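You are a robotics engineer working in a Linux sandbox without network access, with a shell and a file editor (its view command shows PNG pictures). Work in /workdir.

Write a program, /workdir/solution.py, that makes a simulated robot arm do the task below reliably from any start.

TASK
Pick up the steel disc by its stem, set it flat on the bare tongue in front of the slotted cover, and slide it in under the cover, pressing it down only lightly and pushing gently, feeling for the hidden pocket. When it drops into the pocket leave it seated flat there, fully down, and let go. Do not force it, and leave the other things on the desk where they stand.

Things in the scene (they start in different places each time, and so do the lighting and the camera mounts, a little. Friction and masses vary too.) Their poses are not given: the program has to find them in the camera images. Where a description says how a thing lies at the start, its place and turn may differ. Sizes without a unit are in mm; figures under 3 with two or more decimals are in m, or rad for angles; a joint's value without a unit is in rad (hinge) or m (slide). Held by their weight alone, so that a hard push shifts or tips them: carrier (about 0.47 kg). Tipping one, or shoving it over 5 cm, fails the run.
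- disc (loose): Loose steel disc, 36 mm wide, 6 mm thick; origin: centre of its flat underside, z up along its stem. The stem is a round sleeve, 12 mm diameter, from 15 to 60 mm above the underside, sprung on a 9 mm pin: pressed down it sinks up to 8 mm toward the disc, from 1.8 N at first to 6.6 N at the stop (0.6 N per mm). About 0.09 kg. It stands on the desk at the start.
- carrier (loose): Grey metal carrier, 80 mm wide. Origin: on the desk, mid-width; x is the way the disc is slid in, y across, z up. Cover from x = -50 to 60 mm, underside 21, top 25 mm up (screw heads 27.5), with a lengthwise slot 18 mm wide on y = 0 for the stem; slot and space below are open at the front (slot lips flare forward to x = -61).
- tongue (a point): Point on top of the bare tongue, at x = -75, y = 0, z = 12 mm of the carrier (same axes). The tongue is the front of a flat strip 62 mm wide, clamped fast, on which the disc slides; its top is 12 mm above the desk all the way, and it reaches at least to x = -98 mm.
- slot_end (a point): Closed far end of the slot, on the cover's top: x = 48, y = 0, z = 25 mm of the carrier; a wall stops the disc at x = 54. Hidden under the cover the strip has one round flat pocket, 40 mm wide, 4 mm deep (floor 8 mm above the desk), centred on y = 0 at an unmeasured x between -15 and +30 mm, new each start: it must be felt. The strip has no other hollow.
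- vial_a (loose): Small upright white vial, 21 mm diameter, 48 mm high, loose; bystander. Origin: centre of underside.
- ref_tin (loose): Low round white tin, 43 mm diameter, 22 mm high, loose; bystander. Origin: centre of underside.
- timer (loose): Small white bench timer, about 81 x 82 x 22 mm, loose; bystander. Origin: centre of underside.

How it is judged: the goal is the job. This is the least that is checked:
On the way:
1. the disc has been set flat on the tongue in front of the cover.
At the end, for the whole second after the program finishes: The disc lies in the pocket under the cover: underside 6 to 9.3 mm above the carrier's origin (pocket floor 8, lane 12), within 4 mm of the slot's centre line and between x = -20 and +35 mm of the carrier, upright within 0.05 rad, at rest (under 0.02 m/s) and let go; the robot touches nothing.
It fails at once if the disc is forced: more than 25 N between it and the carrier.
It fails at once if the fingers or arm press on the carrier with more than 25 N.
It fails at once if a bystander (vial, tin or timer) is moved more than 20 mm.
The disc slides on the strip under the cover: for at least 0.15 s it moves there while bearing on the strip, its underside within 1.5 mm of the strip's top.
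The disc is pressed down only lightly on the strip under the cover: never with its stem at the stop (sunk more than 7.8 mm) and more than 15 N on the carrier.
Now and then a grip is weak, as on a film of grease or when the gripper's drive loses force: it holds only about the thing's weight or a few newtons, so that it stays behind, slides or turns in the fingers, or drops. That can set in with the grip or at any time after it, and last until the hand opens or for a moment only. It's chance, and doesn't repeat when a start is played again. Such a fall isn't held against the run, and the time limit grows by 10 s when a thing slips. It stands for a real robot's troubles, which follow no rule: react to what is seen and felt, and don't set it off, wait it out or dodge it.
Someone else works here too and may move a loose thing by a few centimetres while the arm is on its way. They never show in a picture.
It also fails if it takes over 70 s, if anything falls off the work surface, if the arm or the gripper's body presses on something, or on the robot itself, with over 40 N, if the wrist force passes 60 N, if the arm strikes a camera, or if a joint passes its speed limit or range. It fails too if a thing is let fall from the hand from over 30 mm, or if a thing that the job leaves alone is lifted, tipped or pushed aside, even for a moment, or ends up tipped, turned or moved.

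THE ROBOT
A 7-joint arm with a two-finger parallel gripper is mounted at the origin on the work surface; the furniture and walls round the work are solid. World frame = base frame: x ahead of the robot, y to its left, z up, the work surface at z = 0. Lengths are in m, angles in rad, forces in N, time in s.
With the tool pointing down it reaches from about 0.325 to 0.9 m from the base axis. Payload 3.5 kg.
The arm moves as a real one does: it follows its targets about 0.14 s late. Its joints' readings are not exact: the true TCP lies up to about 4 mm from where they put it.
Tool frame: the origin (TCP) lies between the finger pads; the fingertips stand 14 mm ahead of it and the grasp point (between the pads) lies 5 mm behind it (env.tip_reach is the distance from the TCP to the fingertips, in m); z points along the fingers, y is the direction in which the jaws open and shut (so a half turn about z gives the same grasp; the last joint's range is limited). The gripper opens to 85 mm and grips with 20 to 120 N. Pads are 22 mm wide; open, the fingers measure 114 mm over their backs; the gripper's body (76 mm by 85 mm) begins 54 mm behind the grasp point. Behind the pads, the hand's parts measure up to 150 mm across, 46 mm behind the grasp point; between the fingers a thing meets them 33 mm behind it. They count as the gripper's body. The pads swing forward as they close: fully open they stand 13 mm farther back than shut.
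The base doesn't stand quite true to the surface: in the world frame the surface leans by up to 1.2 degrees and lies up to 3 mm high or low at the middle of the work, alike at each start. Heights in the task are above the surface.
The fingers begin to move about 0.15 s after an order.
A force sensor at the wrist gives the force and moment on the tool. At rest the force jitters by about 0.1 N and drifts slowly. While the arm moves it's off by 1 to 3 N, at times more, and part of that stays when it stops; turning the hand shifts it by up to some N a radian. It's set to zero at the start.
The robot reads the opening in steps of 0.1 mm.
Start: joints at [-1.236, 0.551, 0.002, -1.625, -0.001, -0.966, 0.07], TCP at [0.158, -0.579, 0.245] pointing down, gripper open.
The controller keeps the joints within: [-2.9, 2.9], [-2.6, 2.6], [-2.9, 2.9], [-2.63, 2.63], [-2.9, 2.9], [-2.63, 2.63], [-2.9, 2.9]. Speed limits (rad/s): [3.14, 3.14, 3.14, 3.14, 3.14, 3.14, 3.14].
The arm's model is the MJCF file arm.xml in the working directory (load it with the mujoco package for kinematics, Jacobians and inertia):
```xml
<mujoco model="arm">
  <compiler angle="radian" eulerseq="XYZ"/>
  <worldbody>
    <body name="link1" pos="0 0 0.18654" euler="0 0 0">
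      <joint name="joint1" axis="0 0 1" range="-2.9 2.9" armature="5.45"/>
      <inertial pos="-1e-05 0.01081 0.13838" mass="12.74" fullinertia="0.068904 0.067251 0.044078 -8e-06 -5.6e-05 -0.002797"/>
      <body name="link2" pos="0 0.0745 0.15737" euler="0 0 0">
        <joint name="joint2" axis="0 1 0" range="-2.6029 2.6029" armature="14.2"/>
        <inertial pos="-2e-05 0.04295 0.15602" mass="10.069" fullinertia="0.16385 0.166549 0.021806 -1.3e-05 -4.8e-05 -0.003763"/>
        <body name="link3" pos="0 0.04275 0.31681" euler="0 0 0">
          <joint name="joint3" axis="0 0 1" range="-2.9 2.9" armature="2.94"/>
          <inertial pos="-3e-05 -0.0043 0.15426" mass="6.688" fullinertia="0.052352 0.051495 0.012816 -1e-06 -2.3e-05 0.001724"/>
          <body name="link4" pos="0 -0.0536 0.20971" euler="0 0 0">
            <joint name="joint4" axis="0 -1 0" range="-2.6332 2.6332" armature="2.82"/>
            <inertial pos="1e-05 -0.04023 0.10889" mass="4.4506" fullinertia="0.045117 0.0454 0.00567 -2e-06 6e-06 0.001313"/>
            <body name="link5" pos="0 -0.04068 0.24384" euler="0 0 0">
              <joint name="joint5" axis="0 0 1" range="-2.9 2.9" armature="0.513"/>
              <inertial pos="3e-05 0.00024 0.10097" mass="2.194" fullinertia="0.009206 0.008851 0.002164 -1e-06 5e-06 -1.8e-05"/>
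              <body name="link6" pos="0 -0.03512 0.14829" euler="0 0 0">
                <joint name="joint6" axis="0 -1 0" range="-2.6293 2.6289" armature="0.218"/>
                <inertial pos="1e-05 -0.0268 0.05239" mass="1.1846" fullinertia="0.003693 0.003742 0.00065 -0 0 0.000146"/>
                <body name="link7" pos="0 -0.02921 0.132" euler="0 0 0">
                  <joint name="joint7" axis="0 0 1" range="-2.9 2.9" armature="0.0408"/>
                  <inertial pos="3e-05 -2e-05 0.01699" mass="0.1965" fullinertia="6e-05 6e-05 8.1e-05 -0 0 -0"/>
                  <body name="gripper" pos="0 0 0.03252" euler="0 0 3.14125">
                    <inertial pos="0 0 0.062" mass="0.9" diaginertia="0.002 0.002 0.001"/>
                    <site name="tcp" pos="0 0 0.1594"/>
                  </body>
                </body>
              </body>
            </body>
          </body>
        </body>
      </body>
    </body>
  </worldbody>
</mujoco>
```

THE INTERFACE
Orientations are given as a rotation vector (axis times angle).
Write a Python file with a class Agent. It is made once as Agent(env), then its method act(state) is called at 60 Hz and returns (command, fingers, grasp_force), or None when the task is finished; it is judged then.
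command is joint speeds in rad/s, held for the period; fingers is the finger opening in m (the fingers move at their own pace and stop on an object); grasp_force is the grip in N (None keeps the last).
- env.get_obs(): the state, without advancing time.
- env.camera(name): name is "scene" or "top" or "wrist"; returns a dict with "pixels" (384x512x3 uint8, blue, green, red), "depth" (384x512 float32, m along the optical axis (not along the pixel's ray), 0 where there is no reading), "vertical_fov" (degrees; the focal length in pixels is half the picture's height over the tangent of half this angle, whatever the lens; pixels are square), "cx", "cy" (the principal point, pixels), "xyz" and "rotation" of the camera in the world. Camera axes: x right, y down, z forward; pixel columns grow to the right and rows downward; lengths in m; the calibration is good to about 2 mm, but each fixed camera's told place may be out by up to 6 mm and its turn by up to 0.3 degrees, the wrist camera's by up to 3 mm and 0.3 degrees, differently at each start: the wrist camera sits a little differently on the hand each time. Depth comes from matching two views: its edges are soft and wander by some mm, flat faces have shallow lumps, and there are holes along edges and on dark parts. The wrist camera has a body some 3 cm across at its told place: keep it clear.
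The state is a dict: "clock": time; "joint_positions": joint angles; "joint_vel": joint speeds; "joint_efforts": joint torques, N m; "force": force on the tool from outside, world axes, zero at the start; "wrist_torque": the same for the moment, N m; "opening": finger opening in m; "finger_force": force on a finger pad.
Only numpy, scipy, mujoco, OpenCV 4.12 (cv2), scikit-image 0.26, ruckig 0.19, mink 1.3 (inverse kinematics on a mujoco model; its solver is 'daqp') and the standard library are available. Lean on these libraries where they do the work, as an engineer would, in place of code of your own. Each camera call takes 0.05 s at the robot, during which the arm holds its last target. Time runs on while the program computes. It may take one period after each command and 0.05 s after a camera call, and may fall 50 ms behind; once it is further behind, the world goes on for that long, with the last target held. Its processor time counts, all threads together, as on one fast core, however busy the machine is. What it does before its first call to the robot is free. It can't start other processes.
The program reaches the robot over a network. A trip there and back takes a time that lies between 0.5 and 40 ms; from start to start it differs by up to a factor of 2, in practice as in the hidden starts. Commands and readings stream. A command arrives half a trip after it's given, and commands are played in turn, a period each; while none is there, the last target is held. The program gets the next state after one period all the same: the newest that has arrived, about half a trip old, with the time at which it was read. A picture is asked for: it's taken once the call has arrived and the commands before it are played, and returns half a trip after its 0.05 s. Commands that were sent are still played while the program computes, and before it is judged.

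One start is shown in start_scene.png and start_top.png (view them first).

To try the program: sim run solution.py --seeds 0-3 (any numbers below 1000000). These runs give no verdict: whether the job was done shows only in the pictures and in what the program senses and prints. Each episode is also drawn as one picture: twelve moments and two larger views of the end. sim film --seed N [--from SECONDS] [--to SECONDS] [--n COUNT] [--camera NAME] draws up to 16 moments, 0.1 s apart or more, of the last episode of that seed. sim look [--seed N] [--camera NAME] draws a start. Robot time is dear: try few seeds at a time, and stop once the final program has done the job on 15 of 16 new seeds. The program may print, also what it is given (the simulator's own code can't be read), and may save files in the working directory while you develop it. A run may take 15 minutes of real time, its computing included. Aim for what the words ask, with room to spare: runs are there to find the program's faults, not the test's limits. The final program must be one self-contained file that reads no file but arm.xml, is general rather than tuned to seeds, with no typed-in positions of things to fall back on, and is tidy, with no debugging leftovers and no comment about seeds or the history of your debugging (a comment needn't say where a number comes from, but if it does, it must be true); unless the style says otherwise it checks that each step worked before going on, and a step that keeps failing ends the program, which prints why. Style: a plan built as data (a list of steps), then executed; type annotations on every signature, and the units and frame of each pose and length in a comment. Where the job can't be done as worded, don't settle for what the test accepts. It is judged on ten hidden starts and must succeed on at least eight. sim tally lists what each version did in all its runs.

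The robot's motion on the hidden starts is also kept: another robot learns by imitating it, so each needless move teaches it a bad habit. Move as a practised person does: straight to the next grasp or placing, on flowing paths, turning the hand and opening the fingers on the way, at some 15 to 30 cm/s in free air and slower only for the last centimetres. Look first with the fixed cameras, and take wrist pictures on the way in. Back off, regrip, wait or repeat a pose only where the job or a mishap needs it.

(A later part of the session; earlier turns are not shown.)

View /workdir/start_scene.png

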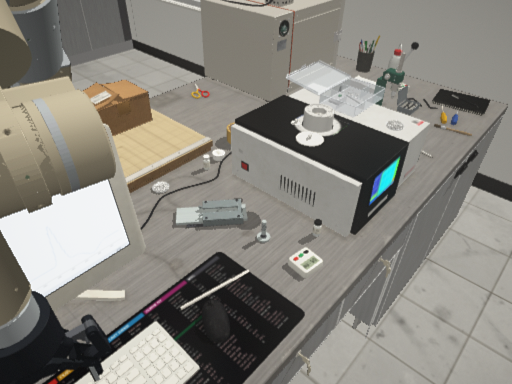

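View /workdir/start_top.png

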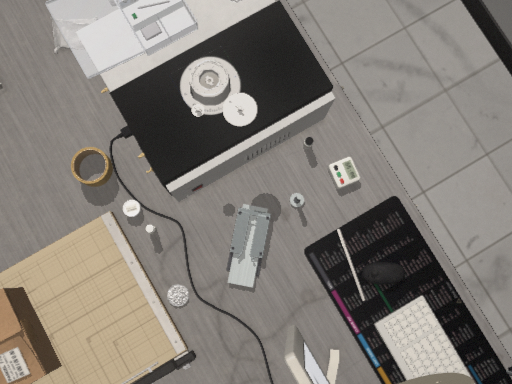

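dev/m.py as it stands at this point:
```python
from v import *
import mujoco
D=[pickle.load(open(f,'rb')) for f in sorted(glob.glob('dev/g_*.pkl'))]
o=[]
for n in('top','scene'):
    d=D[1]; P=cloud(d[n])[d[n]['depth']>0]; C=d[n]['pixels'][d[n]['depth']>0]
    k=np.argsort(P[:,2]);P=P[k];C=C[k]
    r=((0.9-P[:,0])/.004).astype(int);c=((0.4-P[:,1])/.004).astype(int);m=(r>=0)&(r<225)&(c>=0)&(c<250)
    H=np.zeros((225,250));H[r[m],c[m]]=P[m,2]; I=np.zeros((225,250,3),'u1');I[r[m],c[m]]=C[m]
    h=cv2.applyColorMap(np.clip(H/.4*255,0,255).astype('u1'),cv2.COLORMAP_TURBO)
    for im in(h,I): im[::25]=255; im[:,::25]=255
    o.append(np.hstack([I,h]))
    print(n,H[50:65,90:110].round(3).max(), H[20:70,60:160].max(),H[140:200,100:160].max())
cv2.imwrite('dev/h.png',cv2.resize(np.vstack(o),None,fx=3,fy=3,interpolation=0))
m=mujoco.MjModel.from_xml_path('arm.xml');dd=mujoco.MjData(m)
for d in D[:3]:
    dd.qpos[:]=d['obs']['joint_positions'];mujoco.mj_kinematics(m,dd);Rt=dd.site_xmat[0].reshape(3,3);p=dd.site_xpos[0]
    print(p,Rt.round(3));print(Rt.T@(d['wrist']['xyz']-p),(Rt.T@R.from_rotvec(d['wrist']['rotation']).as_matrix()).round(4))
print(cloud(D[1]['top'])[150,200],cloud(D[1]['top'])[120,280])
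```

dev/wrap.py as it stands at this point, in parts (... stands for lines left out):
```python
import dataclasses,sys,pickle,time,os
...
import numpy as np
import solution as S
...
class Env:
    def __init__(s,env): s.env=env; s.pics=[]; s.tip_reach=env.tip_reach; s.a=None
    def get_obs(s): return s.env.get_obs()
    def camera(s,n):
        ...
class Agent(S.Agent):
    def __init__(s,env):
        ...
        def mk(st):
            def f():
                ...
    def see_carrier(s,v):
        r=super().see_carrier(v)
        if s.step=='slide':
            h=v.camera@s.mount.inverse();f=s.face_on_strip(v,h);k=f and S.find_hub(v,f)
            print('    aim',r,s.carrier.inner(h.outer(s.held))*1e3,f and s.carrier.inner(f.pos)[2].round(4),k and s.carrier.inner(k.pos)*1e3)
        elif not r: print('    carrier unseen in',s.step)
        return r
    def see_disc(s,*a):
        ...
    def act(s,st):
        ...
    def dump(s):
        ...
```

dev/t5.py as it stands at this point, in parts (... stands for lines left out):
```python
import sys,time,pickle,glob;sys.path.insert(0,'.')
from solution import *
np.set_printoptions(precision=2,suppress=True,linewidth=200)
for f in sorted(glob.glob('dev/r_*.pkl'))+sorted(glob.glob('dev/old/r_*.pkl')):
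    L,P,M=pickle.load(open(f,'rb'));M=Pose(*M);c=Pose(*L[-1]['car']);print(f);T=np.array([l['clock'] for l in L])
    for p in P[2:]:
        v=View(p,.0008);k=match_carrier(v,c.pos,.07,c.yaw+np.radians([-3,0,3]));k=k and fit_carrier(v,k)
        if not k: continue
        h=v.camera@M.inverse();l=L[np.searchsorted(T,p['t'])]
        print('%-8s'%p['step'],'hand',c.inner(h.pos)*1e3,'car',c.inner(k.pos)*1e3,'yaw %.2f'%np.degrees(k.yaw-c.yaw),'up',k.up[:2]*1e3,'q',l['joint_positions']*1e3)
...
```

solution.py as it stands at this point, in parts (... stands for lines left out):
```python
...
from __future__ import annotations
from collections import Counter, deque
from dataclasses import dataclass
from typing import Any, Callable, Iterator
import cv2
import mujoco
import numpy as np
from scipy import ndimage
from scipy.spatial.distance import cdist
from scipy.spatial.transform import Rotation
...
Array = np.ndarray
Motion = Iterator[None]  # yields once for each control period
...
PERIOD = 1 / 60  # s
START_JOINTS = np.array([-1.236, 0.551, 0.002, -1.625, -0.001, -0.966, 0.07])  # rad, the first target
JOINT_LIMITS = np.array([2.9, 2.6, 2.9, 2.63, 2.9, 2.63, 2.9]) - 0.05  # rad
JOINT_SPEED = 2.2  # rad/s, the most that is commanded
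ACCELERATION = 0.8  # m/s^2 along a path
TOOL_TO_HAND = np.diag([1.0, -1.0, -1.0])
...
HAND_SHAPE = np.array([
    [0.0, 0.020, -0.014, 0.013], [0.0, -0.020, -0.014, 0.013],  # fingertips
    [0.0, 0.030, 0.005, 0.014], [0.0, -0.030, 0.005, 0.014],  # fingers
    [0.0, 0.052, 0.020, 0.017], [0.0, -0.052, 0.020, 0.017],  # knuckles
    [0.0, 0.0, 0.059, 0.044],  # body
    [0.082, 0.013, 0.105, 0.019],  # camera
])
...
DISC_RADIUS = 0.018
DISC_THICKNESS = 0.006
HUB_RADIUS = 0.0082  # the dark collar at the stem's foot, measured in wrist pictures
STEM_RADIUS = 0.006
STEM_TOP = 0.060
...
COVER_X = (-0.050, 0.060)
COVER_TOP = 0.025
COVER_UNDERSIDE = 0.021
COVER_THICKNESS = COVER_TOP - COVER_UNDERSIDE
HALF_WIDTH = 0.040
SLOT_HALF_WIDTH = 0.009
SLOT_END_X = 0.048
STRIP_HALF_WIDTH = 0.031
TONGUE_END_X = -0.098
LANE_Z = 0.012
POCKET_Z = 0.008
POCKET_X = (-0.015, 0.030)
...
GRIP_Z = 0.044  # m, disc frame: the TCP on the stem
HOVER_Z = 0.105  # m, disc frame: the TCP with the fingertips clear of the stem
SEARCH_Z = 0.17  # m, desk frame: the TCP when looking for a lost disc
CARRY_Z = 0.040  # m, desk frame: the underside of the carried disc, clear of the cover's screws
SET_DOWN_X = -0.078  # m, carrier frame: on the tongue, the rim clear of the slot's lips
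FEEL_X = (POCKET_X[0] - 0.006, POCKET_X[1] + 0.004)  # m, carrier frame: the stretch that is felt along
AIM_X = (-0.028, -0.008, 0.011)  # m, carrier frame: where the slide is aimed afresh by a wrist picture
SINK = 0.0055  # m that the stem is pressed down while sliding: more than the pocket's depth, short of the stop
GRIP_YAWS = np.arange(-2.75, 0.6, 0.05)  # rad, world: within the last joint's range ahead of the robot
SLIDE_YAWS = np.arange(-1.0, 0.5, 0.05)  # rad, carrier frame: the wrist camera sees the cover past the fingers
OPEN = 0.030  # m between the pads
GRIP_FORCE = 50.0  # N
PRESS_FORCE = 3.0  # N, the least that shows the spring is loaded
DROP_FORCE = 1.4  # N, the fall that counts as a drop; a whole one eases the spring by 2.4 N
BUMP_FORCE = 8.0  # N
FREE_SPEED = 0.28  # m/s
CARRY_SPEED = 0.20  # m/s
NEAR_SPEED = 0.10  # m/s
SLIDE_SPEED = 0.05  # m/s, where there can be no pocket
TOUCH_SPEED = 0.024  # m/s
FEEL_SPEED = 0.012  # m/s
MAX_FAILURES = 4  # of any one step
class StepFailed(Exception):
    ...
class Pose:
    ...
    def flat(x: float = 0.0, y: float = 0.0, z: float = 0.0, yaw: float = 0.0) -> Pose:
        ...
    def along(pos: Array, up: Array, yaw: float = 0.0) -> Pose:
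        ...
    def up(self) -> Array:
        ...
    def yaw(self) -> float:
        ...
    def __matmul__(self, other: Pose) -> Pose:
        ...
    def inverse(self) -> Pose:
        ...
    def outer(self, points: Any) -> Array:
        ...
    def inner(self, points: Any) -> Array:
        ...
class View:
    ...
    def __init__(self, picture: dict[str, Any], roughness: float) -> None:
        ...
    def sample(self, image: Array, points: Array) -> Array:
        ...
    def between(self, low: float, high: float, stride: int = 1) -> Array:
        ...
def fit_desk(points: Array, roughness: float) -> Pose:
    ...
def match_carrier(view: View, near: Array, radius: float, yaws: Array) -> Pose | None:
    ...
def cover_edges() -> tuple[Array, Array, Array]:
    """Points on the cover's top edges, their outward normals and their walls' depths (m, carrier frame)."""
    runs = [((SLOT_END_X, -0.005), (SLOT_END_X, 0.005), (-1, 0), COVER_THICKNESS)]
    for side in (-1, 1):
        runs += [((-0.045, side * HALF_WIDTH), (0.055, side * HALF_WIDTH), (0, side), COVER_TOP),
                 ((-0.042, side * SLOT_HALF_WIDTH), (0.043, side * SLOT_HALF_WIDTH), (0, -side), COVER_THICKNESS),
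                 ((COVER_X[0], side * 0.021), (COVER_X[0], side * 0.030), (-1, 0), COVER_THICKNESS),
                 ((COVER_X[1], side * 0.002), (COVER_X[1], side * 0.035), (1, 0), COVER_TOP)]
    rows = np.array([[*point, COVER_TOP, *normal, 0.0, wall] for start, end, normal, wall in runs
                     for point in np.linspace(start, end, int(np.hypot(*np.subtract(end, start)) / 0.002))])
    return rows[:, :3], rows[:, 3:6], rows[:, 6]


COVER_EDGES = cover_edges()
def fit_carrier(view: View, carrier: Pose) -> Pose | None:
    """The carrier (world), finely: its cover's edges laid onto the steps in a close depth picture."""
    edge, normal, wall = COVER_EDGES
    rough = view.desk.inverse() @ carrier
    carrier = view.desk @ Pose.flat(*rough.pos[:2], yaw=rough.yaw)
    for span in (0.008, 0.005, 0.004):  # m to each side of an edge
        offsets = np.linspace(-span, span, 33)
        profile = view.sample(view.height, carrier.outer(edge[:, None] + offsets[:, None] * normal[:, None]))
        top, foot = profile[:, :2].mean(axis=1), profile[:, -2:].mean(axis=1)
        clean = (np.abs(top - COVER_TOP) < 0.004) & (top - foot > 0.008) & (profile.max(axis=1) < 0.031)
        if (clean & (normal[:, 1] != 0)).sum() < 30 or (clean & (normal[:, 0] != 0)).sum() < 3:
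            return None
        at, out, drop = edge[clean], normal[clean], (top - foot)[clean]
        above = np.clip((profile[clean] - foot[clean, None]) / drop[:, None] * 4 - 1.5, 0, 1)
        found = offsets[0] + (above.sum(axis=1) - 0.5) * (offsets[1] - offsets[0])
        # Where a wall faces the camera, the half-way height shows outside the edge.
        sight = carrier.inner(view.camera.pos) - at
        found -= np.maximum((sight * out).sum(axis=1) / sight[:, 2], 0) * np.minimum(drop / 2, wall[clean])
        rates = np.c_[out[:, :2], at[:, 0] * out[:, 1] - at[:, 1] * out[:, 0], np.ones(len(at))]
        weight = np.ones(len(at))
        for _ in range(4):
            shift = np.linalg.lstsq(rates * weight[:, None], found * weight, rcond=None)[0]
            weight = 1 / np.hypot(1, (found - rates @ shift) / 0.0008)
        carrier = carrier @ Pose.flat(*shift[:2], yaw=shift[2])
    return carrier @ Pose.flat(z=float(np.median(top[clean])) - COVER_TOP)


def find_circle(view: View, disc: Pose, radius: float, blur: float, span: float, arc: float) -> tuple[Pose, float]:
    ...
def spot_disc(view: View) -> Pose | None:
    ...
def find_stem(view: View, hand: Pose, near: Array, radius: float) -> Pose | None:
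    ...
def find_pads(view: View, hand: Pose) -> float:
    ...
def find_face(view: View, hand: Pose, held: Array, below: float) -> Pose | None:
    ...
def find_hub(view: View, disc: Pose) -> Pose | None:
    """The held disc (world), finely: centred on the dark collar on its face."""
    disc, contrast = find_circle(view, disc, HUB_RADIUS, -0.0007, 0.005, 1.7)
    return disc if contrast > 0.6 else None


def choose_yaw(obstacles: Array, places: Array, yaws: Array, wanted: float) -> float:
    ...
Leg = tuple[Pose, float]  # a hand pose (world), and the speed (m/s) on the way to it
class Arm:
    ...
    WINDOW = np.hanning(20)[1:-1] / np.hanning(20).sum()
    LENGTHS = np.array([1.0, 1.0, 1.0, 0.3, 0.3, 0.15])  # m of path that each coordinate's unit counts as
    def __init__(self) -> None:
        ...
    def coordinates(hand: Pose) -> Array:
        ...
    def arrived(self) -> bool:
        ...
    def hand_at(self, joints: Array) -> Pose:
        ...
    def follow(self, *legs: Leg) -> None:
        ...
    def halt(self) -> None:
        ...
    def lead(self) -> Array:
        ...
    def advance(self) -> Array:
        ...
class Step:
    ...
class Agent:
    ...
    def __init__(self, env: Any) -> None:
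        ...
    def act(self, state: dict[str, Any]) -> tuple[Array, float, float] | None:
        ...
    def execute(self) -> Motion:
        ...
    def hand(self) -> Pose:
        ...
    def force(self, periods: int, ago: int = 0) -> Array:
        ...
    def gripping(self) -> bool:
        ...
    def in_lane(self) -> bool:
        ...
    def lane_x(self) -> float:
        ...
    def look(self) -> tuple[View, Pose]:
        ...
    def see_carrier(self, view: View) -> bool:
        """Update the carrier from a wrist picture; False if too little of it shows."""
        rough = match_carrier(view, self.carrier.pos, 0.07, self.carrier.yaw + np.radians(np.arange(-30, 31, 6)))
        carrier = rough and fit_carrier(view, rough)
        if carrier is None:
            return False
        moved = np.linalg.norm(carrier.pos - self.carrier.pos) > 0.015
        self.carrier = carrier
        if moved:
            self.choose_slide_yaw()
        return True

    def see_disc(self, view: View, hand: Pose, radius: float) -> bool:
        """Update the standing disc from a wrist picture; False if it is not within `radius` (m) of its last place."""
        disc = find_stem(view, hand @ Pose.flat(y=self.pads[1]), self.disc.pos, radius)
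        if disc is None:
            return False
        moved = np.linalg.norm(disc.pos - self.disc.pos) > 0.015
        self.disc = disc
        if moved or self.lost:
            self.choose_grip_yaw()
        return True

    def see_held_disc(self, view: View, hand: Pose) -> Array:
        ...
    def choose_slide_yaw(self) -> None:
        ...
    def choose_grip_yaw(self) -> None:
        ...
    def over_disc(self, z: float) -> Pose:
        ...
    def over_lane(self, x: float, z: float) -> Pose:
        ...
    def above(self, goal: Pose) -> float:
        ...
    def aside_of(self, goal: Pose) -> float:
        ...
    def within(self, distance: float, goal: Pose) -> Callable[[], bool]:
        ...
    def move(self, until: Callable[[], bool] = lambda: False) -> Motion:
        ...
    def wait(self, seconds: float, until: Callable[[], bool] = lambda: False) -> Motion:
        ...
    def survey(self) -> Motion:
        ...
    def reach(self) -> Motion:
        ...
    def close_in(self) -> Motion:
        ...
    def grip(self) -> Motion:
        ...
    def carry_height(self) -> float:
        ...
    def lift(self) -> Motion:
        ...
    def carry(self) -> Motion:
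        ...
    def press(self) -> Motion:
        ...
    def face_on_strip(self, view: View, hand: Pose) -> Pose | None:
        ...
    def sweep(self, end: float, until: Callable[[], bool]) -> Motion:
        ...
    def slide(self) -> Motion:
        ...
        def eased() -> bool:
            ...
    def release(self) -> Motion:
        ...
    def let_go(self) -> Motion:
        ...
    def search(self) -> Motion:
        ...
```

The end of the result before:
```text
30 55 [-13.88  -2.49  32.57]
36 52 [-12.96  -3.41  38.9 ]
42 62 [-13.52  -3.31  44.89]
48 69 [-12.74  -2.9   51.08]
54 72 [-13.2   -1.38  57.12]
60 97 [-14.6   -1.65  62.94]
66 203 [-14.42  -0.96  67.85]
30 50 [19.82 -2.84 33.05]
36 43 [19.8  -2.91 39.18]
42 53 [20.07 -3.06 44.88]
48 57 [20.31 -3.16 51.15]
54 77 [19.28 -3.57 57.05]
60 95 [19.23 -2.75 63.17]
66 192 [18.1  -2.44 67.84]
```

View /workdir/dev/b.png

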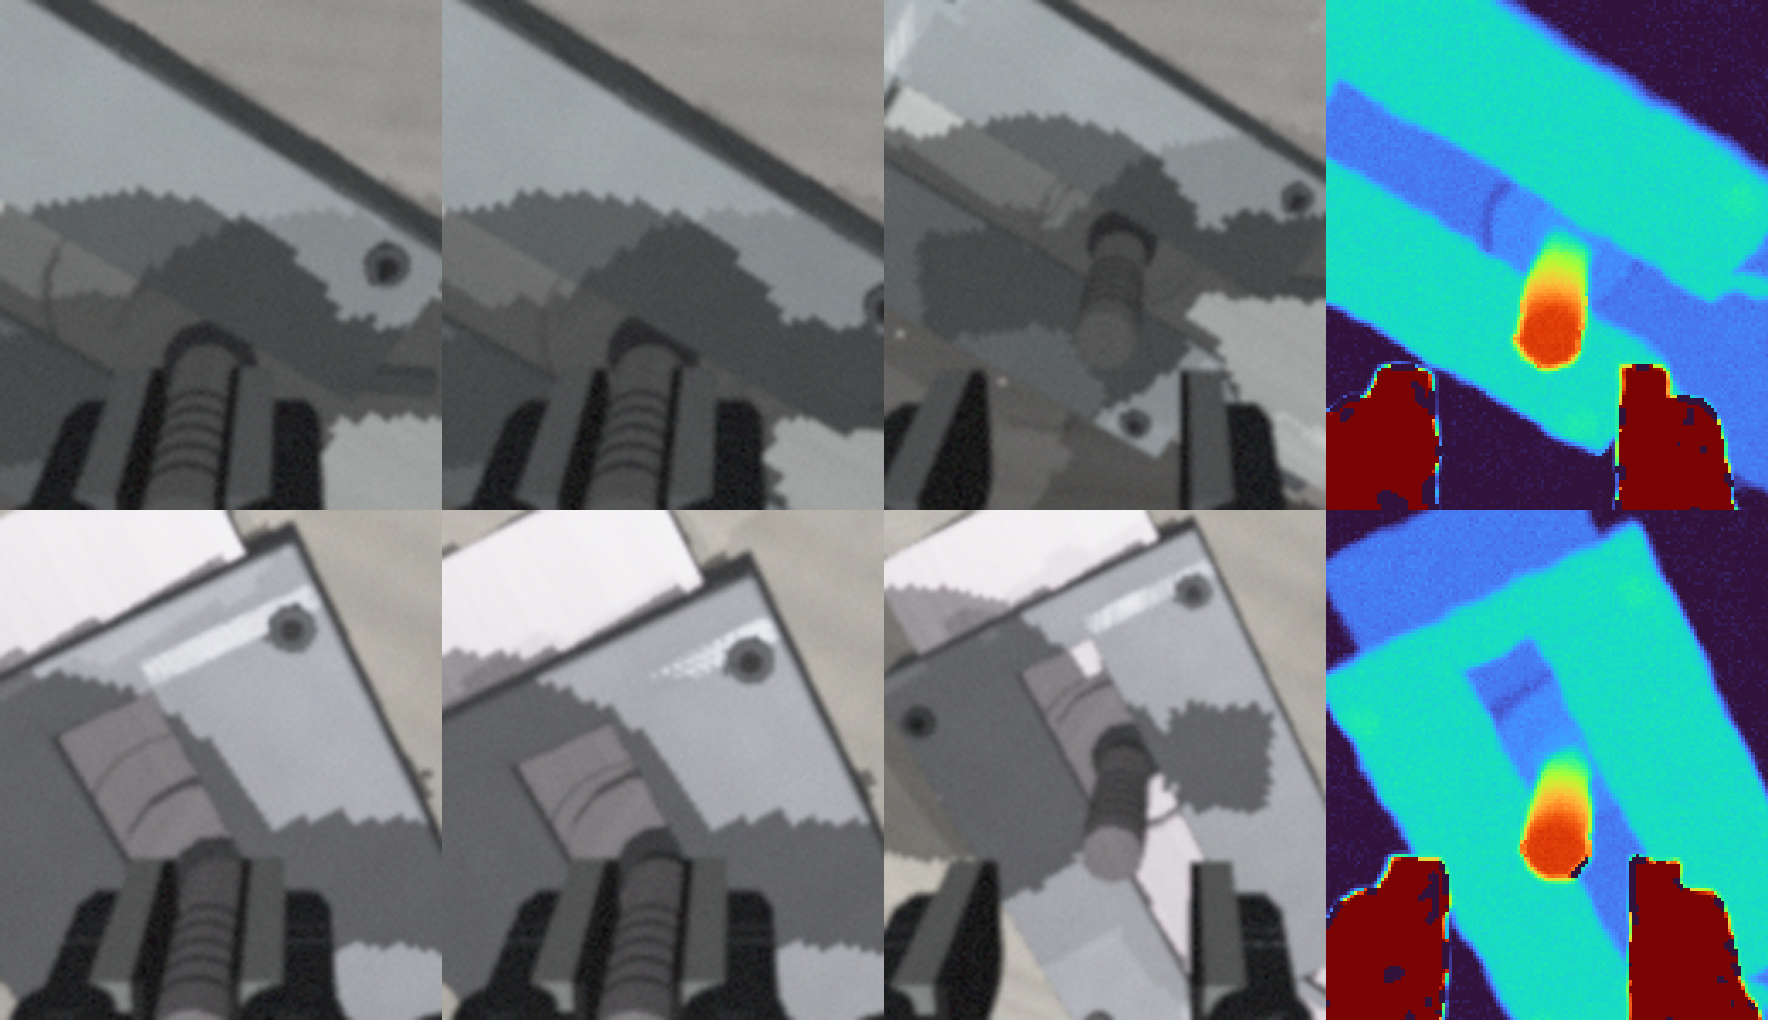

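```bash
cd /workdir; python - <<'E'
s=open('solution.py').read()
def rep(a,b):
    global s
    assert s.count(a)==1,a
    s=s.replace(a,b)
rep('''    """The held disc (world), finely: centred on the dark collar on its face."""
    disc, contrast = find_circle(view, disc, HUB''','''    """The disc (world), finely: centred on the dark collar on its face, by the side that the camera sees."""
    x, y, _ = disc.inner(view.camera.pos)
    disc, contrast = find_circle(view, disc @ Pose.flat(yaw=np.arctan2(y, x)), HUB''')
rep("        self.disc = disc\n        if moved","        self.disc = find_hub(view, disc) or disc\n        if moved")
open('solution.py','w').write(s)
w=open('dev/wrap.py').read()
w=w.replace("print('    aim',r,s.carrier.inner(h.outer(s.held))*1e3,f and s.carrier.inner(f.pos)[2].round(4),k and s.carrier.inner(k.pos)*1e3)","print('    aim',r,s.carrier.inner(h.outer(s.held))*1e3,f and s.carrier.inner(f.pos)[2].round(4),k and s.carrier.inner(k.pos)[1].round(4))")
open('dev/wrap.py','w').write(w)
E
mv dev/r_*.pkl dev/old; sim run dev/wrap.py --seeds 10-19 | grep -v drawn
```

```text
seed 10: ran (15.05 s, 0.24 s of it while the program computed)
  peaks (forces smoothed over 0.04 s; joint_speed as a share of its limit): {'wrist_N': 4.85, 'joint_speed': 0.16}
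  printed:
        disc [ 514.84 -207.65    0.23] shift [-2.07  1.04  2.19] [-14.32 -14.32]
        disc [ 515.26 -209.32    0.8 ] shift [ 0.41 -1.67  0.57] [-14.32 -14.32]
        carrier unseen in press
    6.2 s: 'press' failed: the wrist camera does not show the carrier
        disc [ 473.42 -111.11   11.29] shift [ 0.78 -0.56 -0.45] [-14.86 -14.86]
      press 8.35 [-77.95  -1.61  11.86] held [ -0.2    3.68 -38.52] F [-0.66  0.5   4.39] car [ 550.96 -123.3     1.06]
        aim True [-26.08   0.53  11.91] 0.012 0.0005
        aim True [-7.64 -0.01 11.84] 0.0118 -0.0001
        aim True [ 7.25 -0.14 11.83] 0.0082 -0.0001
      slide 12.56 [ 5.98  0.24 12.12] held [ -0.2    3.68 -38.52] F [-0.91 -0.07  2.14] car [ 550.58 -124.95    0.81]
      release 13.66 [7.3  0.13 7.79] held [ -0.2    3.68 -38.52] F [ 0.46 -0.41  0.56] car [ 550.63 -125.73    0.93]
    13.7 s: the disc is seated in the pocket.
    LOG /workdir/dev/r_214217316.pkl yaws [-14.86 -14.86 -10.  ]
seed 11: ran (15.51 s, 0.26 s of it while the program computed)
  peaks (forces smoothed over 0.04 s; joint_speed as a share of its limit): {'wrist_N': 4.87, 'joint_speed': 0.17}
  printed:
        disc [ 632.2  -325.56    2.95] shift [4.71 4.11 2.55] [-40.11 -40.11]
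        disc [ 631.58 -328.      4.3 ] shift [-0.62 -2.44  1.35] [-40.11 -40.11]
      press 7.75 [-77.87  -2.02  11.79] held [ -0.63   0.74 -38.75] F [ 0.41 -0.52  5.18] car [496.78  12.03  -1.04]
        aim True [-26.63   0.82  11.77] 0.012 0.0011
        aim True [-7.89  0.13 11.82] 0.0119 0.001
        aim True [11.24  0.11 11.83] 0.0118 0.0009
        aim True [19.15 -0.12 11.86] 0.008 0.0019
      slide 13.03 [18.    0.03 12.1 ] held [ -0.63   0.74 -38.75] F [-0.92 -0.03  2.8 ] car [497.21   9.96  -0.96]
      release 14.12 [19.    1.63  7.61] held [ -0.63   0.74 -38.75] F [-0.82  0.47  2.  ] car [497.03   8.97  -1.02]
    14.1 s: the disc is seated in the pocket.
    LOG /workdir/dev/r_214220861.pkl yaws [-40.97 -40.97   2.33]
seed 12: ran (14.84 s, 0.25 s of it while the program computed)
  peaks (forces smoothed over 0.04 s; joint_speed as a share of its limit): {'wrist_N': 4.69, 'joint_speed': 0.16}
  printed:
        disc [ 586.34 -184.62    5.01] shift [-0.29 -3.88  8.11] [-31.51 -31.51]
        disc [ 587.35 -185.66    5.71] shift [ 1.01 -1.03  0.7 ] [-31.51 -31.51]
      press 6.78 [-77.42  -2.14  11.95] held [  0.02   1.91 -39.25] F [ 0.62 -0.72  5.29] car [525.24 -52.88   3.66]
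        aim True [-26.94   0.56  11.92] 0.012 0.0008
        aim True [-7.78  0.01 11.83] 0.0119 0.0006
        aim True [10.88  0.02 11.97] 0.012 0.0006
        aim True [23.28  0.06 11.71] 0.0082 0.0014
      slide 12.38 [22.31  0.23 12.02] held [  0.02   1.91 -39.25] F [-0.62 -0.24  2.54] car [525.9  -54.62   3.47]
      release 13.47 [22.99  1.26  7.57] held [  0.02   1.91 -39.25] F [0.24 0.03 1.06] car [526.26 -55.21   3.59]
    13.5 s: the disc is seated in the pocket.
    LOG /workdir/dev/r_214217012.pkl yaws [-32.38 -32.38   1.33]
seed 13: ran (12.46 s, 0.22 s of it while the program computed)
  peaks (forces smoothed over 0.04 s; joint_speed as a share of its limit): {'wrist_N': 5.04, 'joint_speed': 0.16}; upsets: ['disc was moved 32 mm at 2.2 s']
  printed:
        disc [ 636.45 -274.84    6.3 ] shift [-22.34 -31.44  -1.49] [-40.11 -40.11]
        disc [ 637.02 -275.31    6.81] shift [ 0.57 -0.47  0.51] [-40.11 -40.11]
      press 7.51 [-77.24  -2.1   11.89] held [ -0.45   0.05 -38.69] F [ 0.73 -0.32  5.23] car [518.34 -10.61   2.74]
        aim True [-26.87   1.14  12.03] 0.012 0.0012
        aim True [-12.11   0.02  11.82] 0.0081 0.0014
      slide 9.99 [-13.35   0.17  12.05] held [ -0.45   0.05 -38.69] F [-0.53  0.2   2.86] car [518.78 -11.97   2.47]
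      release 11.08 [-12.54   0.92   7.67] held [ -0.45   0.05 -38.69] F [-0.04  0.56  1.05] car [519.05 -12.88   2.53]
    11.1 s: the disc is seated in the pocket.
    LOG /workdir/dev/r_214215799.pkl yaws [-40.38 -40.38  -7.57]
seed 14: ran (12.43 s, 0.23 s of it while the program computed)
  peaks (forces smoothed over 0.04 s; joint_speed as a share of its limit): {'wrist_N': 4.79, 'joint_speed': 0.17}
  printed:
        disc [ 600.47 -362.46    6.44] shift [-2.76 -5.87  2.27] [-14.32 -14.32]
        disc [ 601.13 -363.68    6.64] shift [ 0.66 -1.22  0.2 ] [-14.32 -14.32]
      press 7.26 [-77.73  -1.7   12.02] held [  0.08   1.06 -38.97] F [ 0.84 -0.61  5.  ] car [515.55 -95.35   2.83]
        aim True [-26.54   0.71  11.94] 0.0121 0.0007
        aim True [-8.92  0.02 11.86] 0.0082 -0.0001
      slide 9.96 [-10.17   0.24  12.12] held [  0.08   1.06 -38.97] F [-0.69  0.07  2.56] car [514.91 -96.56   2.57]
      release 11.05 [-8.63  0.07  7.45] held [  0.08   1.06 -38.97] F [0.88 0.48 1.83] car [515.   -97.05   2.77]
    11.1 s: the disc is seated in the pocket.
    LOG /workdir/dev/r_214227844.pkl yaws [-14.   -14.   -13.57]
seed 15: ran (16.38 s, 0.21 s of it while the program computed)
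  peaks (forces smoothed over 0.04 s; joint_speed as a share of its limit): {'wrist_N': 5.0, 'joint_speed': 0.17}
  printed:
        disc [ 551.32 -265.25    4.24] shift [0.73 3.29 1.87] [5.73 5.73]
        disc [ 549.82 -269.33    4.99] shift [-1.5  -4.08  0.75] [5.73 5.73]
        carrier unseen in press
    6.6 s: 'press' failed: the wrist camera does not show the carrier
        disc [ 412.68 -134.76   13.47] shift [ 0.52 -0.5  -1.1 ] [6. 6.]
      press 8.68 [-78.45  -1.8   11.55] held [ -0.13   4.6  -38.24] F [0.1  1.43 4.44] car [ 490.17 -121.12    2.55]
        aim True [-26.69   0.79  11.3 ] 0.0116 0.0008
        aim True [-7.74 -0.03 11.81] 0.0119 -0.0002
        aim True [11.44 -0.06 11.95] 0.0119 -0.0002
        aim True [19.06  0.18 11.76] 0.0082 0.0
      slide 13.92 [17.91  0.04 11.97] held [ -0.13   4.6  -38.24] F [-0.94  0.59  2.28] car [ 490.41 -122.79    3.02]
      release 15.00 [18.84 -0.12  7.65] held [ -0.13   4.6  -38.24] F [0.74 0.16 0.58] car [ 489.9  -123.2     2.97]
    15.0 s: the disc is seated in the pocket.
    LOG /workdir/dev/r_214238908.pkl yaws [6.   6.   8.65]
seed 16: ran (14.2 s, 0.23 s of it while the program computed)
  peaks (forces smoothed over 0.04 s; joint_speed as a share of its limit): {'wrist_N': 4.88, 'joint_speed': 0.16}; upsets: ['disc was moved 20 mm at 1.9 s']
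  printed:
        disc [ 594.56 -310.66    4.53] shift [19.86  1.28 -7.94] [-8.59 -8.59]
        disc [ 594.98 -312.37    5.8 ] shift [ 0.42 -1.71  1.27] [-8.59 -8.59]
      press 7.23 [-77.86  -1.79  11.97] held [  0.34   2.24 -38.61] F [ 0.81 -0.62  4.51] car [516.1  -70.36   2.48]
        aim True [-27.04   0.83  11.83] 0.0121 0.0008
        aim True [-7.56  0.19 11.81] 0.0121 0.0
        aim True [11.95  0.18 11.74] 0.0081 0.0
      slide 11.74 [10.93  0.43 12.02] held [  0.34   2.24 -38.61] F [-0.5   0.18  2.38] car [515.83 -72.19   2.46]
      release 12.82 [12.11 -0.15  7.76] held [  0.34   2.24 -38.61] F [ 0.56 -0.18  0.48] car [515.83 -72.66   2.24]
    12.8 s: the disc is seated in the pocket.
    LOG /workdir/dev/r_214232433.pkl yaws [-8.86 -8.86 -5.74]
seed 17: ran (14.77 s, 0.25 s of it while the program computed)
  peaks (forces smoothed over 0.04 s; joint_speed as a share of its limit): {'wrist_N': 4.44, 'joint_speed': 0.17}
  printed:
        disc [ 600.5  -340.71    5.94] shift [ 6.18 -3.26  4.26] [-2.86 -2.86]
        disc [ 601.02 -341.18    6.96] shift [ 0.52 -0.46  1.02] [-2.86 -2.86]
      press 7.29 [-77.56  -2.25  11.88] held [  0.59   2.22 -39.35] F [-0.39 -0.74  4.45] car [494.29 -82.52   2.92]
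        aim True [-26.16   0.78  11.83] 0.0119 0.0008
        aim True [-7.58 -0.13 11.93] 0.0119 -0.0002
        aim True [11.28 -0.1  11.93] 0.0118 -0.0001
        aim True [16.11 -0.02 11.82] 0.0079 -0.0001
      slide 12.28 [14.87  0.09 12.02] held [  0.59   2.22 -39.35] F [-0.79 -0.43  2.16] car [494.39 -84.2    2.8 ]
      release 13.38 [16.12 -0.14  7.89] held [  0.59   2.22 -39.35] F [-0.28 -0.48  1.08] car [494.28 -84.88   2.81]
    13.4 s: the disc is seated in the pocket.
    LOG /workdir/dev/r_214234619.pkl yaws [-2.   -2.   -0.37]
seed 18: ran (15.6 s, 0.23 s of it while the program computed)
  peaks (forces smoothed over 0.04 s; joint_speed as a share of its limit): {'wrist_N': 5.02, 'joint_speed': 0.17}; upsets: ['disc was moved 35 mm at 2.3 s']
  printed:
        disc [ 635.39 -226.37    6.31] shift [25.94 12.82 10.9 ] [-17.19 -17.19]
        disc [ 635.64 -228.9     7.32] shift [ 0.25 -2.54  1.01] [-17.19 -17.19]
      press 7.15 [-77.49  -1.99  11.91] held [ -0.66   1.27 -38.92] F [0.19 0.78 4.92] car [524.64 -97.61   4.33]
        aim True [-26.54   0.54  11.87] 0.012 0.0006
        aim True [-7.85  0.   11.89] 0.0121 -0.0
        aim True [11.42  0.11 11.96] 0.012 0.0001
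        aim True [28.03 -0.01 11.78] 0.0082 -0.0001
      slide 13.12 [26.76  0.22 12.05] held [ -0.66   1.27 -38.92] F [-0.59  0.16  3.07] car [524.44 -99.39   4.12]
      release 14.21 [27.9   0.15  7.45] held [ -0.66   1.27 -38.92] F [-0.03 -0.81  1.29] car [ 524.52 -100.12    4.36]
    14.2 s: the disc is seated in the pocket.
    LOG /workdir/dev/r_214243954.pkl yaws [-16.   -16.   -11.83]
seed 19: ran (12.77 s, 0.23 s of it while the program computed)
  peaks (forces smoothed over 0.04 s; joint_speed as a share of its limit): {'wrist_N': 5.13, 'joint_speed': 0.17}
  printed:
        disc [ 582.88 -135.87    2.  ] shift [-1.95 -3.96  9.12] [-37.24 -37.24]
        disc [ 582.39 -137.96    2.68] shift [-0.48 -2.09  0.69] [-37.24 -37.24]
      press 6.91 [-75.97  -1.59  11.89] held [ -1.07   3.12 -38.36] F [ 0.4  -0.01  5.19] car [523.47 -10.38   1.23]
        aim True [-27.53   0.69  12.09] 0.0119 0.0007
        aim True [-8.47  0.19 12.07] 0.0118 0.0006
        aim True [-3.17  0.05 11.91] 0.008 0.001
      slide 10.29 [-4.37  0.02 12.01] held [ -1.07   3.12 -38.36] F [-0.77 -0.24  3.01] car [524.83 -11.97   0.79]
      release 11.39 [-3.06  0.61  7.76] held [ -1.07   3.12 -38.36] F [0.86 0.57 1.54] car [524.73 -12.66   0.67]
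    11.4 s: the disc is seated in the pocket.
    LOG /workdir/dev/r_214245950.pkl yaws [-37.78 -37.78 -12.37]
10 run
```

```bash
cd /workdir; cat > dev/t8.py <<'E'
import sys,time,pickle,glob;sys.path.insert(0,'.')
import solution as S
from solution import *
np.set_printoptions(precision=1,suppress=True,linewidth=200)
ims=[]
for f in('dev/r_214217316.pkl','dev/r_214238908.pkl'):
    L,P,M=pickle.load(open(f,'rb'));c=Pose(*L[-1]['car'])
    p=[p for p in P if p['step']=='press'][0];v=View(p,.0008)
    k=match_carrier(v,c.pos,.07,c.yaw+np.radians(np.arange(-30,31,6)));print(k and (c.inner(k.pos)*1e3,np.degrees(k.yaw-c.yaw)),fit_carrier(v,c))
    ims.append(np.hstack([p['pixels'],cv2.applyColorMap(np.clip(np.nan_to_num(v.height)/.04*255,0,255).astype('u1'),cv2.COLORMAP_TURBO)]))
cv2.imwrite('dev/b.png',np.vstack(ims))
E
python dev/t8.py
```

View /workdir/dev/b.png

```text
(array([-4.6,  3.2,  0.1]), np.float64(0.0)) Pose(pos=array([ 0.6, -0.1,  0. ]), rot=array([[ 1. ,  0.2, -0. ],
       [-0.2,  1. ,  0. ],
       [ 0. , -0. ,  1. ]]))
(array([ 0.6,  4. , -0.1]), np.float64(0.0)) Pose(pos=array([ 0.5, -0.1,  0. ]), rot=array([[ 1. , -0.2, -0. ],
       [ 0.2,  1. ,  0. ],
       [ 0. , -0. ,  1. ]]))
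```

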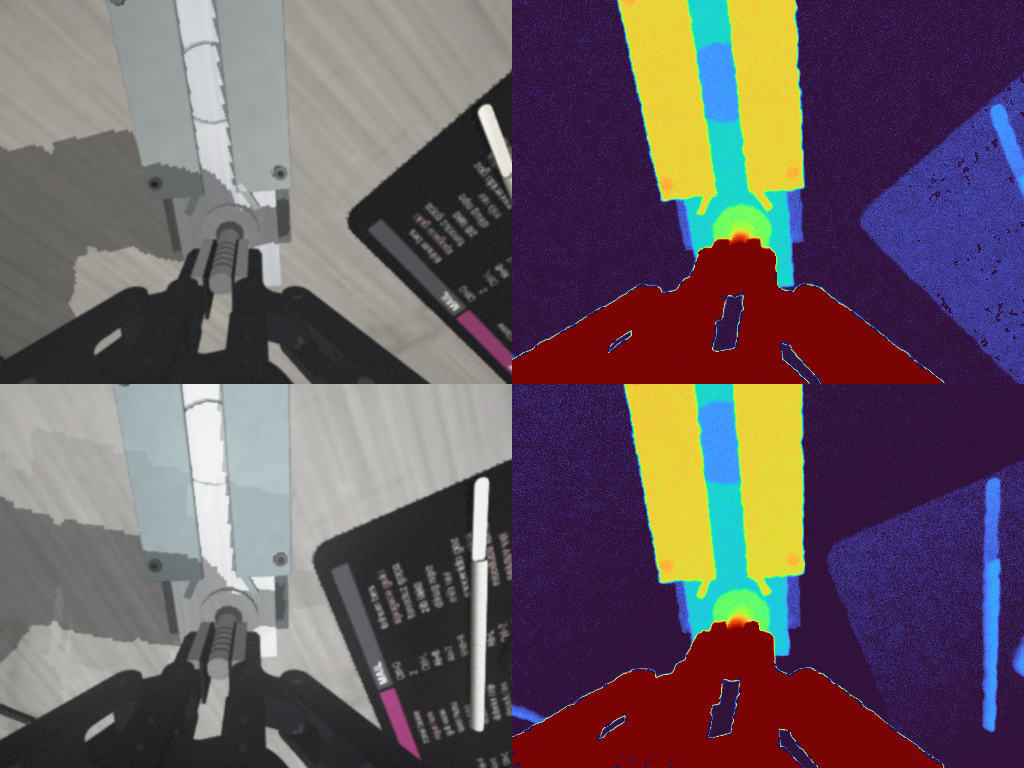

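```bash
cd /workdir; cat > dev/t9.py <<'E'
import sys,time,pickle,glob;sys.path.insert(0,'.')
from solution import *
np.set_printoptions(precision=2,suppress=True,linewidth=200)
rng=np.random.default_rng(1);R={}
for f in sorted(glob.glob('dev/r_*.pkl')+glob.glob('dev/old/r_*.pkl')):
    L,P,M=pickle.load(open(f,'rb'));c=Pose(*L[-1]['car'])
    if '214041380' in f or '2133' in f or '2134' in f: continue
    for p in P:
        if p['step'] not in('carry','press','slide','release','search'): continue
        v=View(p,.0008);o=[]
        for i in range(5):
            k=match_carrier(v,c.pos+np.r_[rng.uniform(-.04,.04,2),0],.07,c.yaw+rng.uniform(-.2,.2)+np.radians(np.arange(-30,31,6)))
            k=k and fit_carrier(v,k)
            if k: o.append(np.r_[c.inner(k.pos)*1e3,np.degrees(k.yaw-c.yaw)])
        R.setdefault(p['step'],[]).append((len(o),np.ptp(o,axis=0) if o else np.zeros(4),np.abs(o).max(0) if o else np.zeros(4)))
for k,r in R.items(): print(k,len(r),'fails',sum(5-a[0] for a in r),'spread',np.max([a[1] for a in r],0),'max',np.max([a[2] for a in r],0))
E
python dev/t9.py; python - <<'E'
s=open('solution.py').read()
def rep(a,b):
    global s
    assert s.count(a)==1,a
    s=s.replace(a,b)
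rep("(COVER_X[0], side * 0.021), (COVER_X[0], side * 0.030)","(COVER_X[0], side * 0.019), (COVER_X[0], side * 0.037)")
rep("if (clean & (normal[:, 1] != 0)).sum() < 30 or (clean & (normal[:, 0] != 0)).sum() < 3:","if (clean & (normal[:, 1] != 0)).sum() < 30:")
open('solution.py','w').write(s)
E
python dev/t9.py
```

```text
search 3 fails 5 spread [0.   0.   0.01 0.  ] max [0.56 2.38 0.41 0.22]
carry 17 fails 0 spread [0.01 0.01 0.01 0.01] max [1.43 1.75 0.56 0.41]
press 19 fails 0 spread [0.01 0.   0.03 0.  ] max [1.71 3.06 0.64 0.42]
slide 50 fails 0 spread [0.02 0.01 0.03 0.01] max [0.85 1.95 0.44 0.51]
release 17 fails 0 spread [0.38 0.   0.02 0.02] max [0.38 0.   0.02 0.02]
search 3 fails 5 spread [0.01 0.   0.01 0.  ] max [0.54 2.38 0.41 0.26]
carry 17 fails 0 spread [0.01 0.01 0.01 0.01] max [1.41 1.75 0.56 0.4 ]
press 19 fails 0 spread [0.01 0.   0.01 0.01] max [1.67 3.06 0.63 0.46]
slide 50 fails 0 spread [0.02 0.01 0.02 0.02] max [0.9  1.95 0.41 0.54]
release 17 fails 0 spread [0.18 0.01 0.05 0.01] max [0.44 0.01 0.05 0.04]
```

```bash
cd /workdir; cat > dev/t8.py <<'E'
import sys,time,pickle,glob;sys.path.insert(0,'.')
import solution as S
from solution import *
np.set_printoptions(precision=1,suppress=True,linewidth=200)
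for f in('dev/r_214217316.pkl','dev/r_214238908.pkl'):
    L,P,M=pickle.load(open(f,'rb'))
    p=[p for p in P if p['step']=='press'][0];v=View(p,.0008);c=Pose(*[l for l in L if l['clock']<p['t']][-1]['car'])
    k=match_carrier(v,c.pos,.07,c.yaw+np.radians(np.arange(-30,31,6)));r=k and fit_carrier(v,k);print(k and (c.inner(k.pos)*1e3,np.degrees(k.yaw-c.yaw)),r and c.inner(r.pos)*1e3)
    for dx in range(-8,9,2):
        r=fit_carrier(v,c@Pose.flat(dx/1e3));print(dx,r and c.inner(r.pos)*1e3,end='; ')
    print()
E
python dev/t8.py
```

```text
(array([-8.6,  2.5,  0.2]), np.float64(0.0)) [-10.    1.2   0.3]
-8 [-10.6   1.2   0.2]; -6 [1.  1.2 0.2]; -4 [1.  1.2 0.2]; -2 [1.  1.2 0.2]; 0 [1.  1.2 0.2]; 2 [1.  1.2 0.2]; 4 [1.  1.2 0.2]; 6 [1.  1.2 0.2]; 8 [1.  1.2 0.2]; 
(array([-7.9,  1.2,  0.1]), np.float64(0.0)) [-9.8  1.1 -0.1]
-8 [-9.8  1.1 -0.1]; -6 [ 1.2  1.1 -0.2]; -4 [ 1.2  1.1 -0.1]; -2 [ 1.2  1.1 -0.1]; 0 [ 1.2  1.1 -0.1]; 2 [ 1.2  1.1 -0.1]; 4 [ 1.2  1.1 -0.1]; 6 [ 1.2  1.1 -0.1]; 8 [ 1.2  1.1 -0.1];
```

```bash
cd /workdir; python - <<'E'
s=open('solution.py').read()
def rep(a,b):
    global s
    assert s.count(a)==1,a
    s=s.replace(a,b)
rep("if (clean & (normal[:, 1] != 0)).sum() < 30:","if (clean & (normal[:, 1] != 0)).sum() < 30 or (clean & (normal[:, 0] != 0)).sum() < 5:")
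rep("""    return carrier @ Pose.flat(z=float(""","""    if np.any(np.abs(shift) > [0.001, 0.001, 0.01, 0.0015]):  # it has not settled, or the widths are wrong
        return None
    return carrier @ Pose.flat(z=float(""")
rep("""        rough = match_carrier(view, self.carrier.pos, 0.07, self.carrier.yaw + np.radians(np.arange(-30, 31, 6)))
        carrier = rough and fit_carrier(view, rough)
""","""        carrier = fit_carrier(view, self.carrier)
        if carrier is None:
            rough = match_carrier(view, self.carrier.pos, 0.07, self.carrier.yaw + np.radians(np.arange(-30, 31, 6)))
            carrier = rough and fit_carrier(view, rough)
""")
open('solution.py','w').write(s)
E
cat > dev/t9.py <<'E'
import sys,time,pickle,glob;sys.path.insert(0,'.')
from solution import *
np.set_printoptions(precision=2,suppress=True,linewidth=200)
rng=np.random.default_rng(1);R={}
for f in sorted(glob.glob('dev/r_*.pkl')+glob.glob('dev/old/r_*.pkl')):
    L,P,M=pickle.load(open(f,'rb'));c=Pose(*L[-1]['car'])
    if '214041380' in f or '2133' in f or '2134' in f: continue
    for p in P:
        if p['step'] not in('carry','press','slide','release','search'): continue
        v=View(p,.0008)
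        for s in(.003,.012,.045):
          for i in range(8):
            pr=c@Pose.flat(*rng.uniform(-s,s,2),yaw=rng.uniform(-5*s,5*s))
            k=fit_carrier(v,pr)
            if k is None:
                k=match_carrier(v,pr.pos,.07,pr.yaw+np.radians(np.arange(-30,31,6)));k=k and fit_carrier(v,k)
            R.setdefault((p['step'],s),[]).append(np.abs(np.r_[c.inner(k.pos)*1e3,np.degrees(k.yaw-c.yaw)]) if k else np.full(4,np.nan))
for k,r in sorted(R.items()): r=np.array(r);print(k,len(r),'fails',np.isnan(r[:,0]).sum(),'wrong',(r>4).any(1).sum(),'max',np.nanmax(r,0))
E
python dev/t9.py
```

```text
('carry', 0.003) 136 fails 0 wrong 0 max [1.41 1.75 0.56 0.4 ]
('carry', 0.012) 136 fails 0 wrong 0 max [1.41 1.75 0.57 0.4 ]
('carry', 0.045) 136 fails 0 wrong 1 max [ 1.41 48.93  0.6   0.41]
('press', 0.003) 152 fails 0 wrong 0 max [1.67 3.06 0.63 0.46]
('press', 0.012) 152 fails 1 wrong 0 max [1.67 3.06 0.63 0.46]
('press', 0.045) 152 fails 3 wrong 1 max [ 1.67 51.61  0.68  0.46]
('release', 0.003) 136 fails 0 wrong 0 max [0.27 0.01 0.05 0.04]
('release', 0.012) 136 fails 0 wrong 0 max [0.45 0.01 0.05 0.04]
('release', 0.045) 136 fails 0 wrong 3 max [ 0.52 49.43  0.08  0.44]
('search', 0.003) 24 fails 8 wrong 0 max [0.54 2.38 0.42 0.26]
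('search', 0.012) 24 fails 9 wrong 0 max [0.54 2.38 0.42 0.26]
('search', 0.045) 24 fails 8 wrong 0 max [0.54 2.38 0.42 0.26]
('slide', 0.003) 400 fails 0 wrong 0 max [0.9  1.94 0.42 0.54]
('slide', 0.012) 400 fails 0 wrong 0 max [0.9  1.94 0.42 0.54]
('slide', 0.045) 400 fails 0 wrong 4 max [ 1.09 48.41  0.42  0.54]
```

```bash
cd /workdir; python - <<'E'
s=open('solution.py').read()
def rep(a,b):
    global s
    assert s.count(a)==1,a
    s=s.replace(a,b)
rep("""        if (clean & (normal[:, 1] != 0)).sum() < 30 or (clean & (normal[:, 0] != 0)).sum() < 5:
""","""        _, along = np.unique(edge[clean & (normal[:, 1] != 0), 1], return_counts=True)
        if (along >= 6).sum() < 3 or (clean & (normal[:, 0] != 0)).sum() < 5:  # three long edges and an end
""")
open('solution.py','w').write(s)
E
python dev/t9.py
cat > dev/inj.tpl <<'E'
import sys
sys.path.insert(0,'/workdir/dev')
import wrap, numpy as np
MODE='@M'
class Agent(wrap.Agent):
    on=None; n=0
    def act(s,st):
        r=super().act(st)
        if r is None: return r
        x=s.lane_x() if s.step in('carry','slide','press') else None
        if s.on is None and {'lift':lambda:s.step=='lift','slide':lambda:s.step=='slide' and x>-.02,'early':lambda:s.step=='slide' and x>-.06,
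            'carry':lambda:s.step=='carry' and abs(s.carrier.inner(s.hand.pos)[1])<.06,'press':lambda:s.step=='press'}[MODE]():
            s.on=True; print('  INJECT',MODE,st['clock'])
        if s.on and r[1]>0: s.on=False
        return (r[0],.0128,r[2]) if s.on else r
E
mv dev/r_*.pkl dev/old
i=20; for m in lift slide carry press; do sed "s/@M/$m/" dev/inj.tpl > dev/inj_$m.py; sim run dev/inj_$m.py --seeds $i | grep -v "drawn\|aim"; i=$((i+1)); done
```

```text
('carry', 0.003) 136 fails 0 wrong 0 max [1.41 1.75 0.56 0.4 ]
('carry', 0.012) 136 fails 0 wrong 0 max [1.41 1.75 0.57 0.4 ]
('carry', 0.045) 136 fails 0 wrong 0 max [1.41 1.76 0.6  0.4 ]
('press', 0.003) 152 fails 0 wrong 0 max [1.67 3.06 0.63 0.46]
('press', 0.012) 152 fails 1 wrong 0 max [1.67 3.06 0.63 0.46]
('press', 0.045) 152 fails 3 wrong 0 max [1.67 3.06 0.63 0.46]
('release', 0.003) 136 fails 0 wrong 0 max [0.27 0.01 0.05 0.04]
('release', 0.012) 136 fails 0 wrong 0 max [0.45 0.01 0.05 0.04]
('release', 0.045) 136 fails 0 wrong 0 max [0.4  0.01 0.05 0.04]
('search', 0.003) 24 fails 8 wrong 0 max [0.54 2.38 0.42 0.26]
('search', 0.012) 24 fails 9 wrong 0 max [0.54 2.38 0.42 0.26]
('search', 0.045) 24 fails 8 wrong 0 max [0.54 2.38 0.42 0.26]
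('slide', 0.003) 400 fails 13 wrong 0 max [0.9  1.94 0.42 0.54]
('slide', 0.012) 400 fails 19 wrong 0 max [0.9  1.94 0.42 0.54]
('slide', 0.045) 400 fails 23 wrong 0 max [0.9  1.94 0.42 0.54]
seed 20: ran (17.52 s, 0.23 s of it while the program computed)
  peaks (forces smoothed over 0.04 s; joint_speed as a share of its limit): {'wrist_N': 4.07, 'joint_speed': 0.18}; upsets: ['disc was moved 26 mm at 2.2 s']
  printed:
        disc [ 617.1  -206.78    4.17] shift [-20.8   22.13  -5.97] [-20.05 -11.46]
        disc [ 617.98 -208.06    5.03] shift [ 0.88 -1.28  0.86] [-11.46 -11.46]
      INJECT lift 4.2083
    4.6 s: 'lift' failed: the stem slipped in the fingers
        carrier unseen in search
        disc [ 618.35 -208.29    4.97] shift [ 0.37 -0.23 -0.06] [-11.46 -11.46]
      press 10.07 [-77.75  -2.23  11.69] held [  0.66   1.75 -39.16] F [ 0.45 -0.43  3.9 ] car [ 497.42 -111.41    1.99]
      slide 15.03 [14.34 -0.07 12.08] held [  0.66   1.75 -39.16] F [-0.22 -0.06  1.78] car [ 497.31 -113.19    2.24]
      release 16.12 [15.74 -0.    7.67] held [  0.66   1.75 -39.16] F [-0.37  0.57  0.31] car [ 497.01 -113.77    2.07]
    16.1 s: the disc is seated in the pocket.
    LOG /workdir/dev/r_214456481.pkl yaws [2.   2.   0.32]
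1 run
seed 21: ran (16.61 s, 0.23 s of it while the program computed)
  peaks (forces smoothed over 0.04 s; joint_speed as a share of its limit): {'wrist_N': 5.04, 'joint_speed': 0.16}
  printed:
        disc [ 628.42 -287.62    4.07] shift [-4.76 -6.85 -8.15] [-34.38 -34.38]
        disc [ 629.56 -288.43    5.36] shift [ 1.14 -0.81  1.29] [-34.38 -34.38]
      press 6.80 [-77.31  -1.99  11.97] held [ -0.12   1.9  -39.66] F [-0.31 -0.12  4.35] car [ 594.68 -160.      3.69]
      INJECT slide 8.65
    9.0 s: 'slide' failed: the stem slipped in the fingers
        disc [ 577.18 -156.97   15.11] shift [-0.57  0.41 -0.2 ] [-34.92 -34.92]
      press 11.05 [-17.59   0.55  11.73] held [ -0.73   1.75 -38.62] F [-0.64 -0.26  4.53] car [ 594.56 -161.2     3.81]
      slide 14.12 [12.4   0.02 12.03] held [ -0.73   1.75 -38.62] F [-0.45  0.22  2.36] car [ 594.35 -161.74    3.59]
      release 15.22 [12.74  0.35  7.85] held [ -0.73   1.75 -38.62] F [-0.45  0.51  0.91] car [ 594.47 -162.53    3.42]
    15.2 s: the disc is seated in the pocket.
    LOG /workdir/dev/r_214474588.pkl yaws [-34.92 -34.92 -11.58]
1 run
seed 22: ran (19.66 s, 0.22 s of it while the program computed)
  peaks (forces smoothed over 0.04 s; joint_speed as a share of its limit): {'wrist_N': 4.95, 'joint_speed': 0.16}
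  printed:
        disc [ 585.65 -205.14    1.37] shift [-1.6   2.85  2.46] [-14.32 -14.32]
        disc [ 586.53 -206.72    2.19] shift [ 0.88 -1.58  0.82] [-14.32 -14.32]
      INJECT carry 5.275
    6.8 s: 'press' failed: the stem's spring did not take up the load
        disc [479.49 -90.05  24.68] shift [ 34.48 -20.68  14.54] [-14.86 -14.32]
        disc [479.2  -91.42  24.21] shift [-0.29 -1.37 -0.47] [-14.32 -14.32]
      press 11.82 [-77.36  -1.03  11.76] held [ -0.62   1.33 -38.58] F [0.37 0.82 4.31] car [522.7  -81.53   0.58]
      slide 17.20 [20.61  0.28 11.99] held [ -0.62   1.33 -38.58] F [-0.65  0.06  2.75] car [522.19 -83.86   0.12]
      release 18.28 [21.56 -0.45  7.87] held [ -0.62   1.33 -38.58] F [-0.57 -0.01  0.6 ] car [522.68 -84.02  -0.06]
    18.3 s: the disc is seated in the pocket.
    LOG /workdir/dev/r_214496423.pkl yaws [-14.86 -14.86 -10.1 ]
1 run
seed 23: ran (14.42 s, 0.24 s of it while the program computed)
  peaks (forces smoothed over 0.04 s; joint_speed as a share of its limit): {'wrist_N': 5.03, 'joint_speed': 0.17}; upsets: ['disc was moved 27 mm at 2.2 s']
  printed:
        disc [ 579.61 -113.37    3.12] shift [19.04 20.4   2.41] [-42.97 -42.97]
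        disc [ 580.67 -115.02    4.54] shift [ 1.06 -1.65  1.42] [-42.97 -42.97]
      INJECT press 5.8667
    6.8 s: 'press' failed: the stem's spring did not take up the load
        disc [448.08 -27.28  13.64] shift [ 1.49 -0.6   0.18] [-41.84 -41.84]
      press 8.86 [-76.68  -1.38  12.  ] held [ -0.16   1.29 -38.44] F [-1.02  0.88  4.66] car [524.98 -18.73   2.85]
      slide 11.95 [-5.81  0.06 12.01] held [ -0.16   1.29 -38.44] F [-1.23 -0.14  3.06] car [525.3  -20.03   3.08]
      release 13.04 [-5.25  1.18  7.78] held [ -0.16   1.29 -38.44] F [-0.38 -0.09  1.16] car [525.32 -20.58   2.91]
    13.0 s: the disc is seated in the pocket.
    LOG /workdir/dev/r_214513677.pkl yaws [-41.84 -41.84   5.26]
1 run
```

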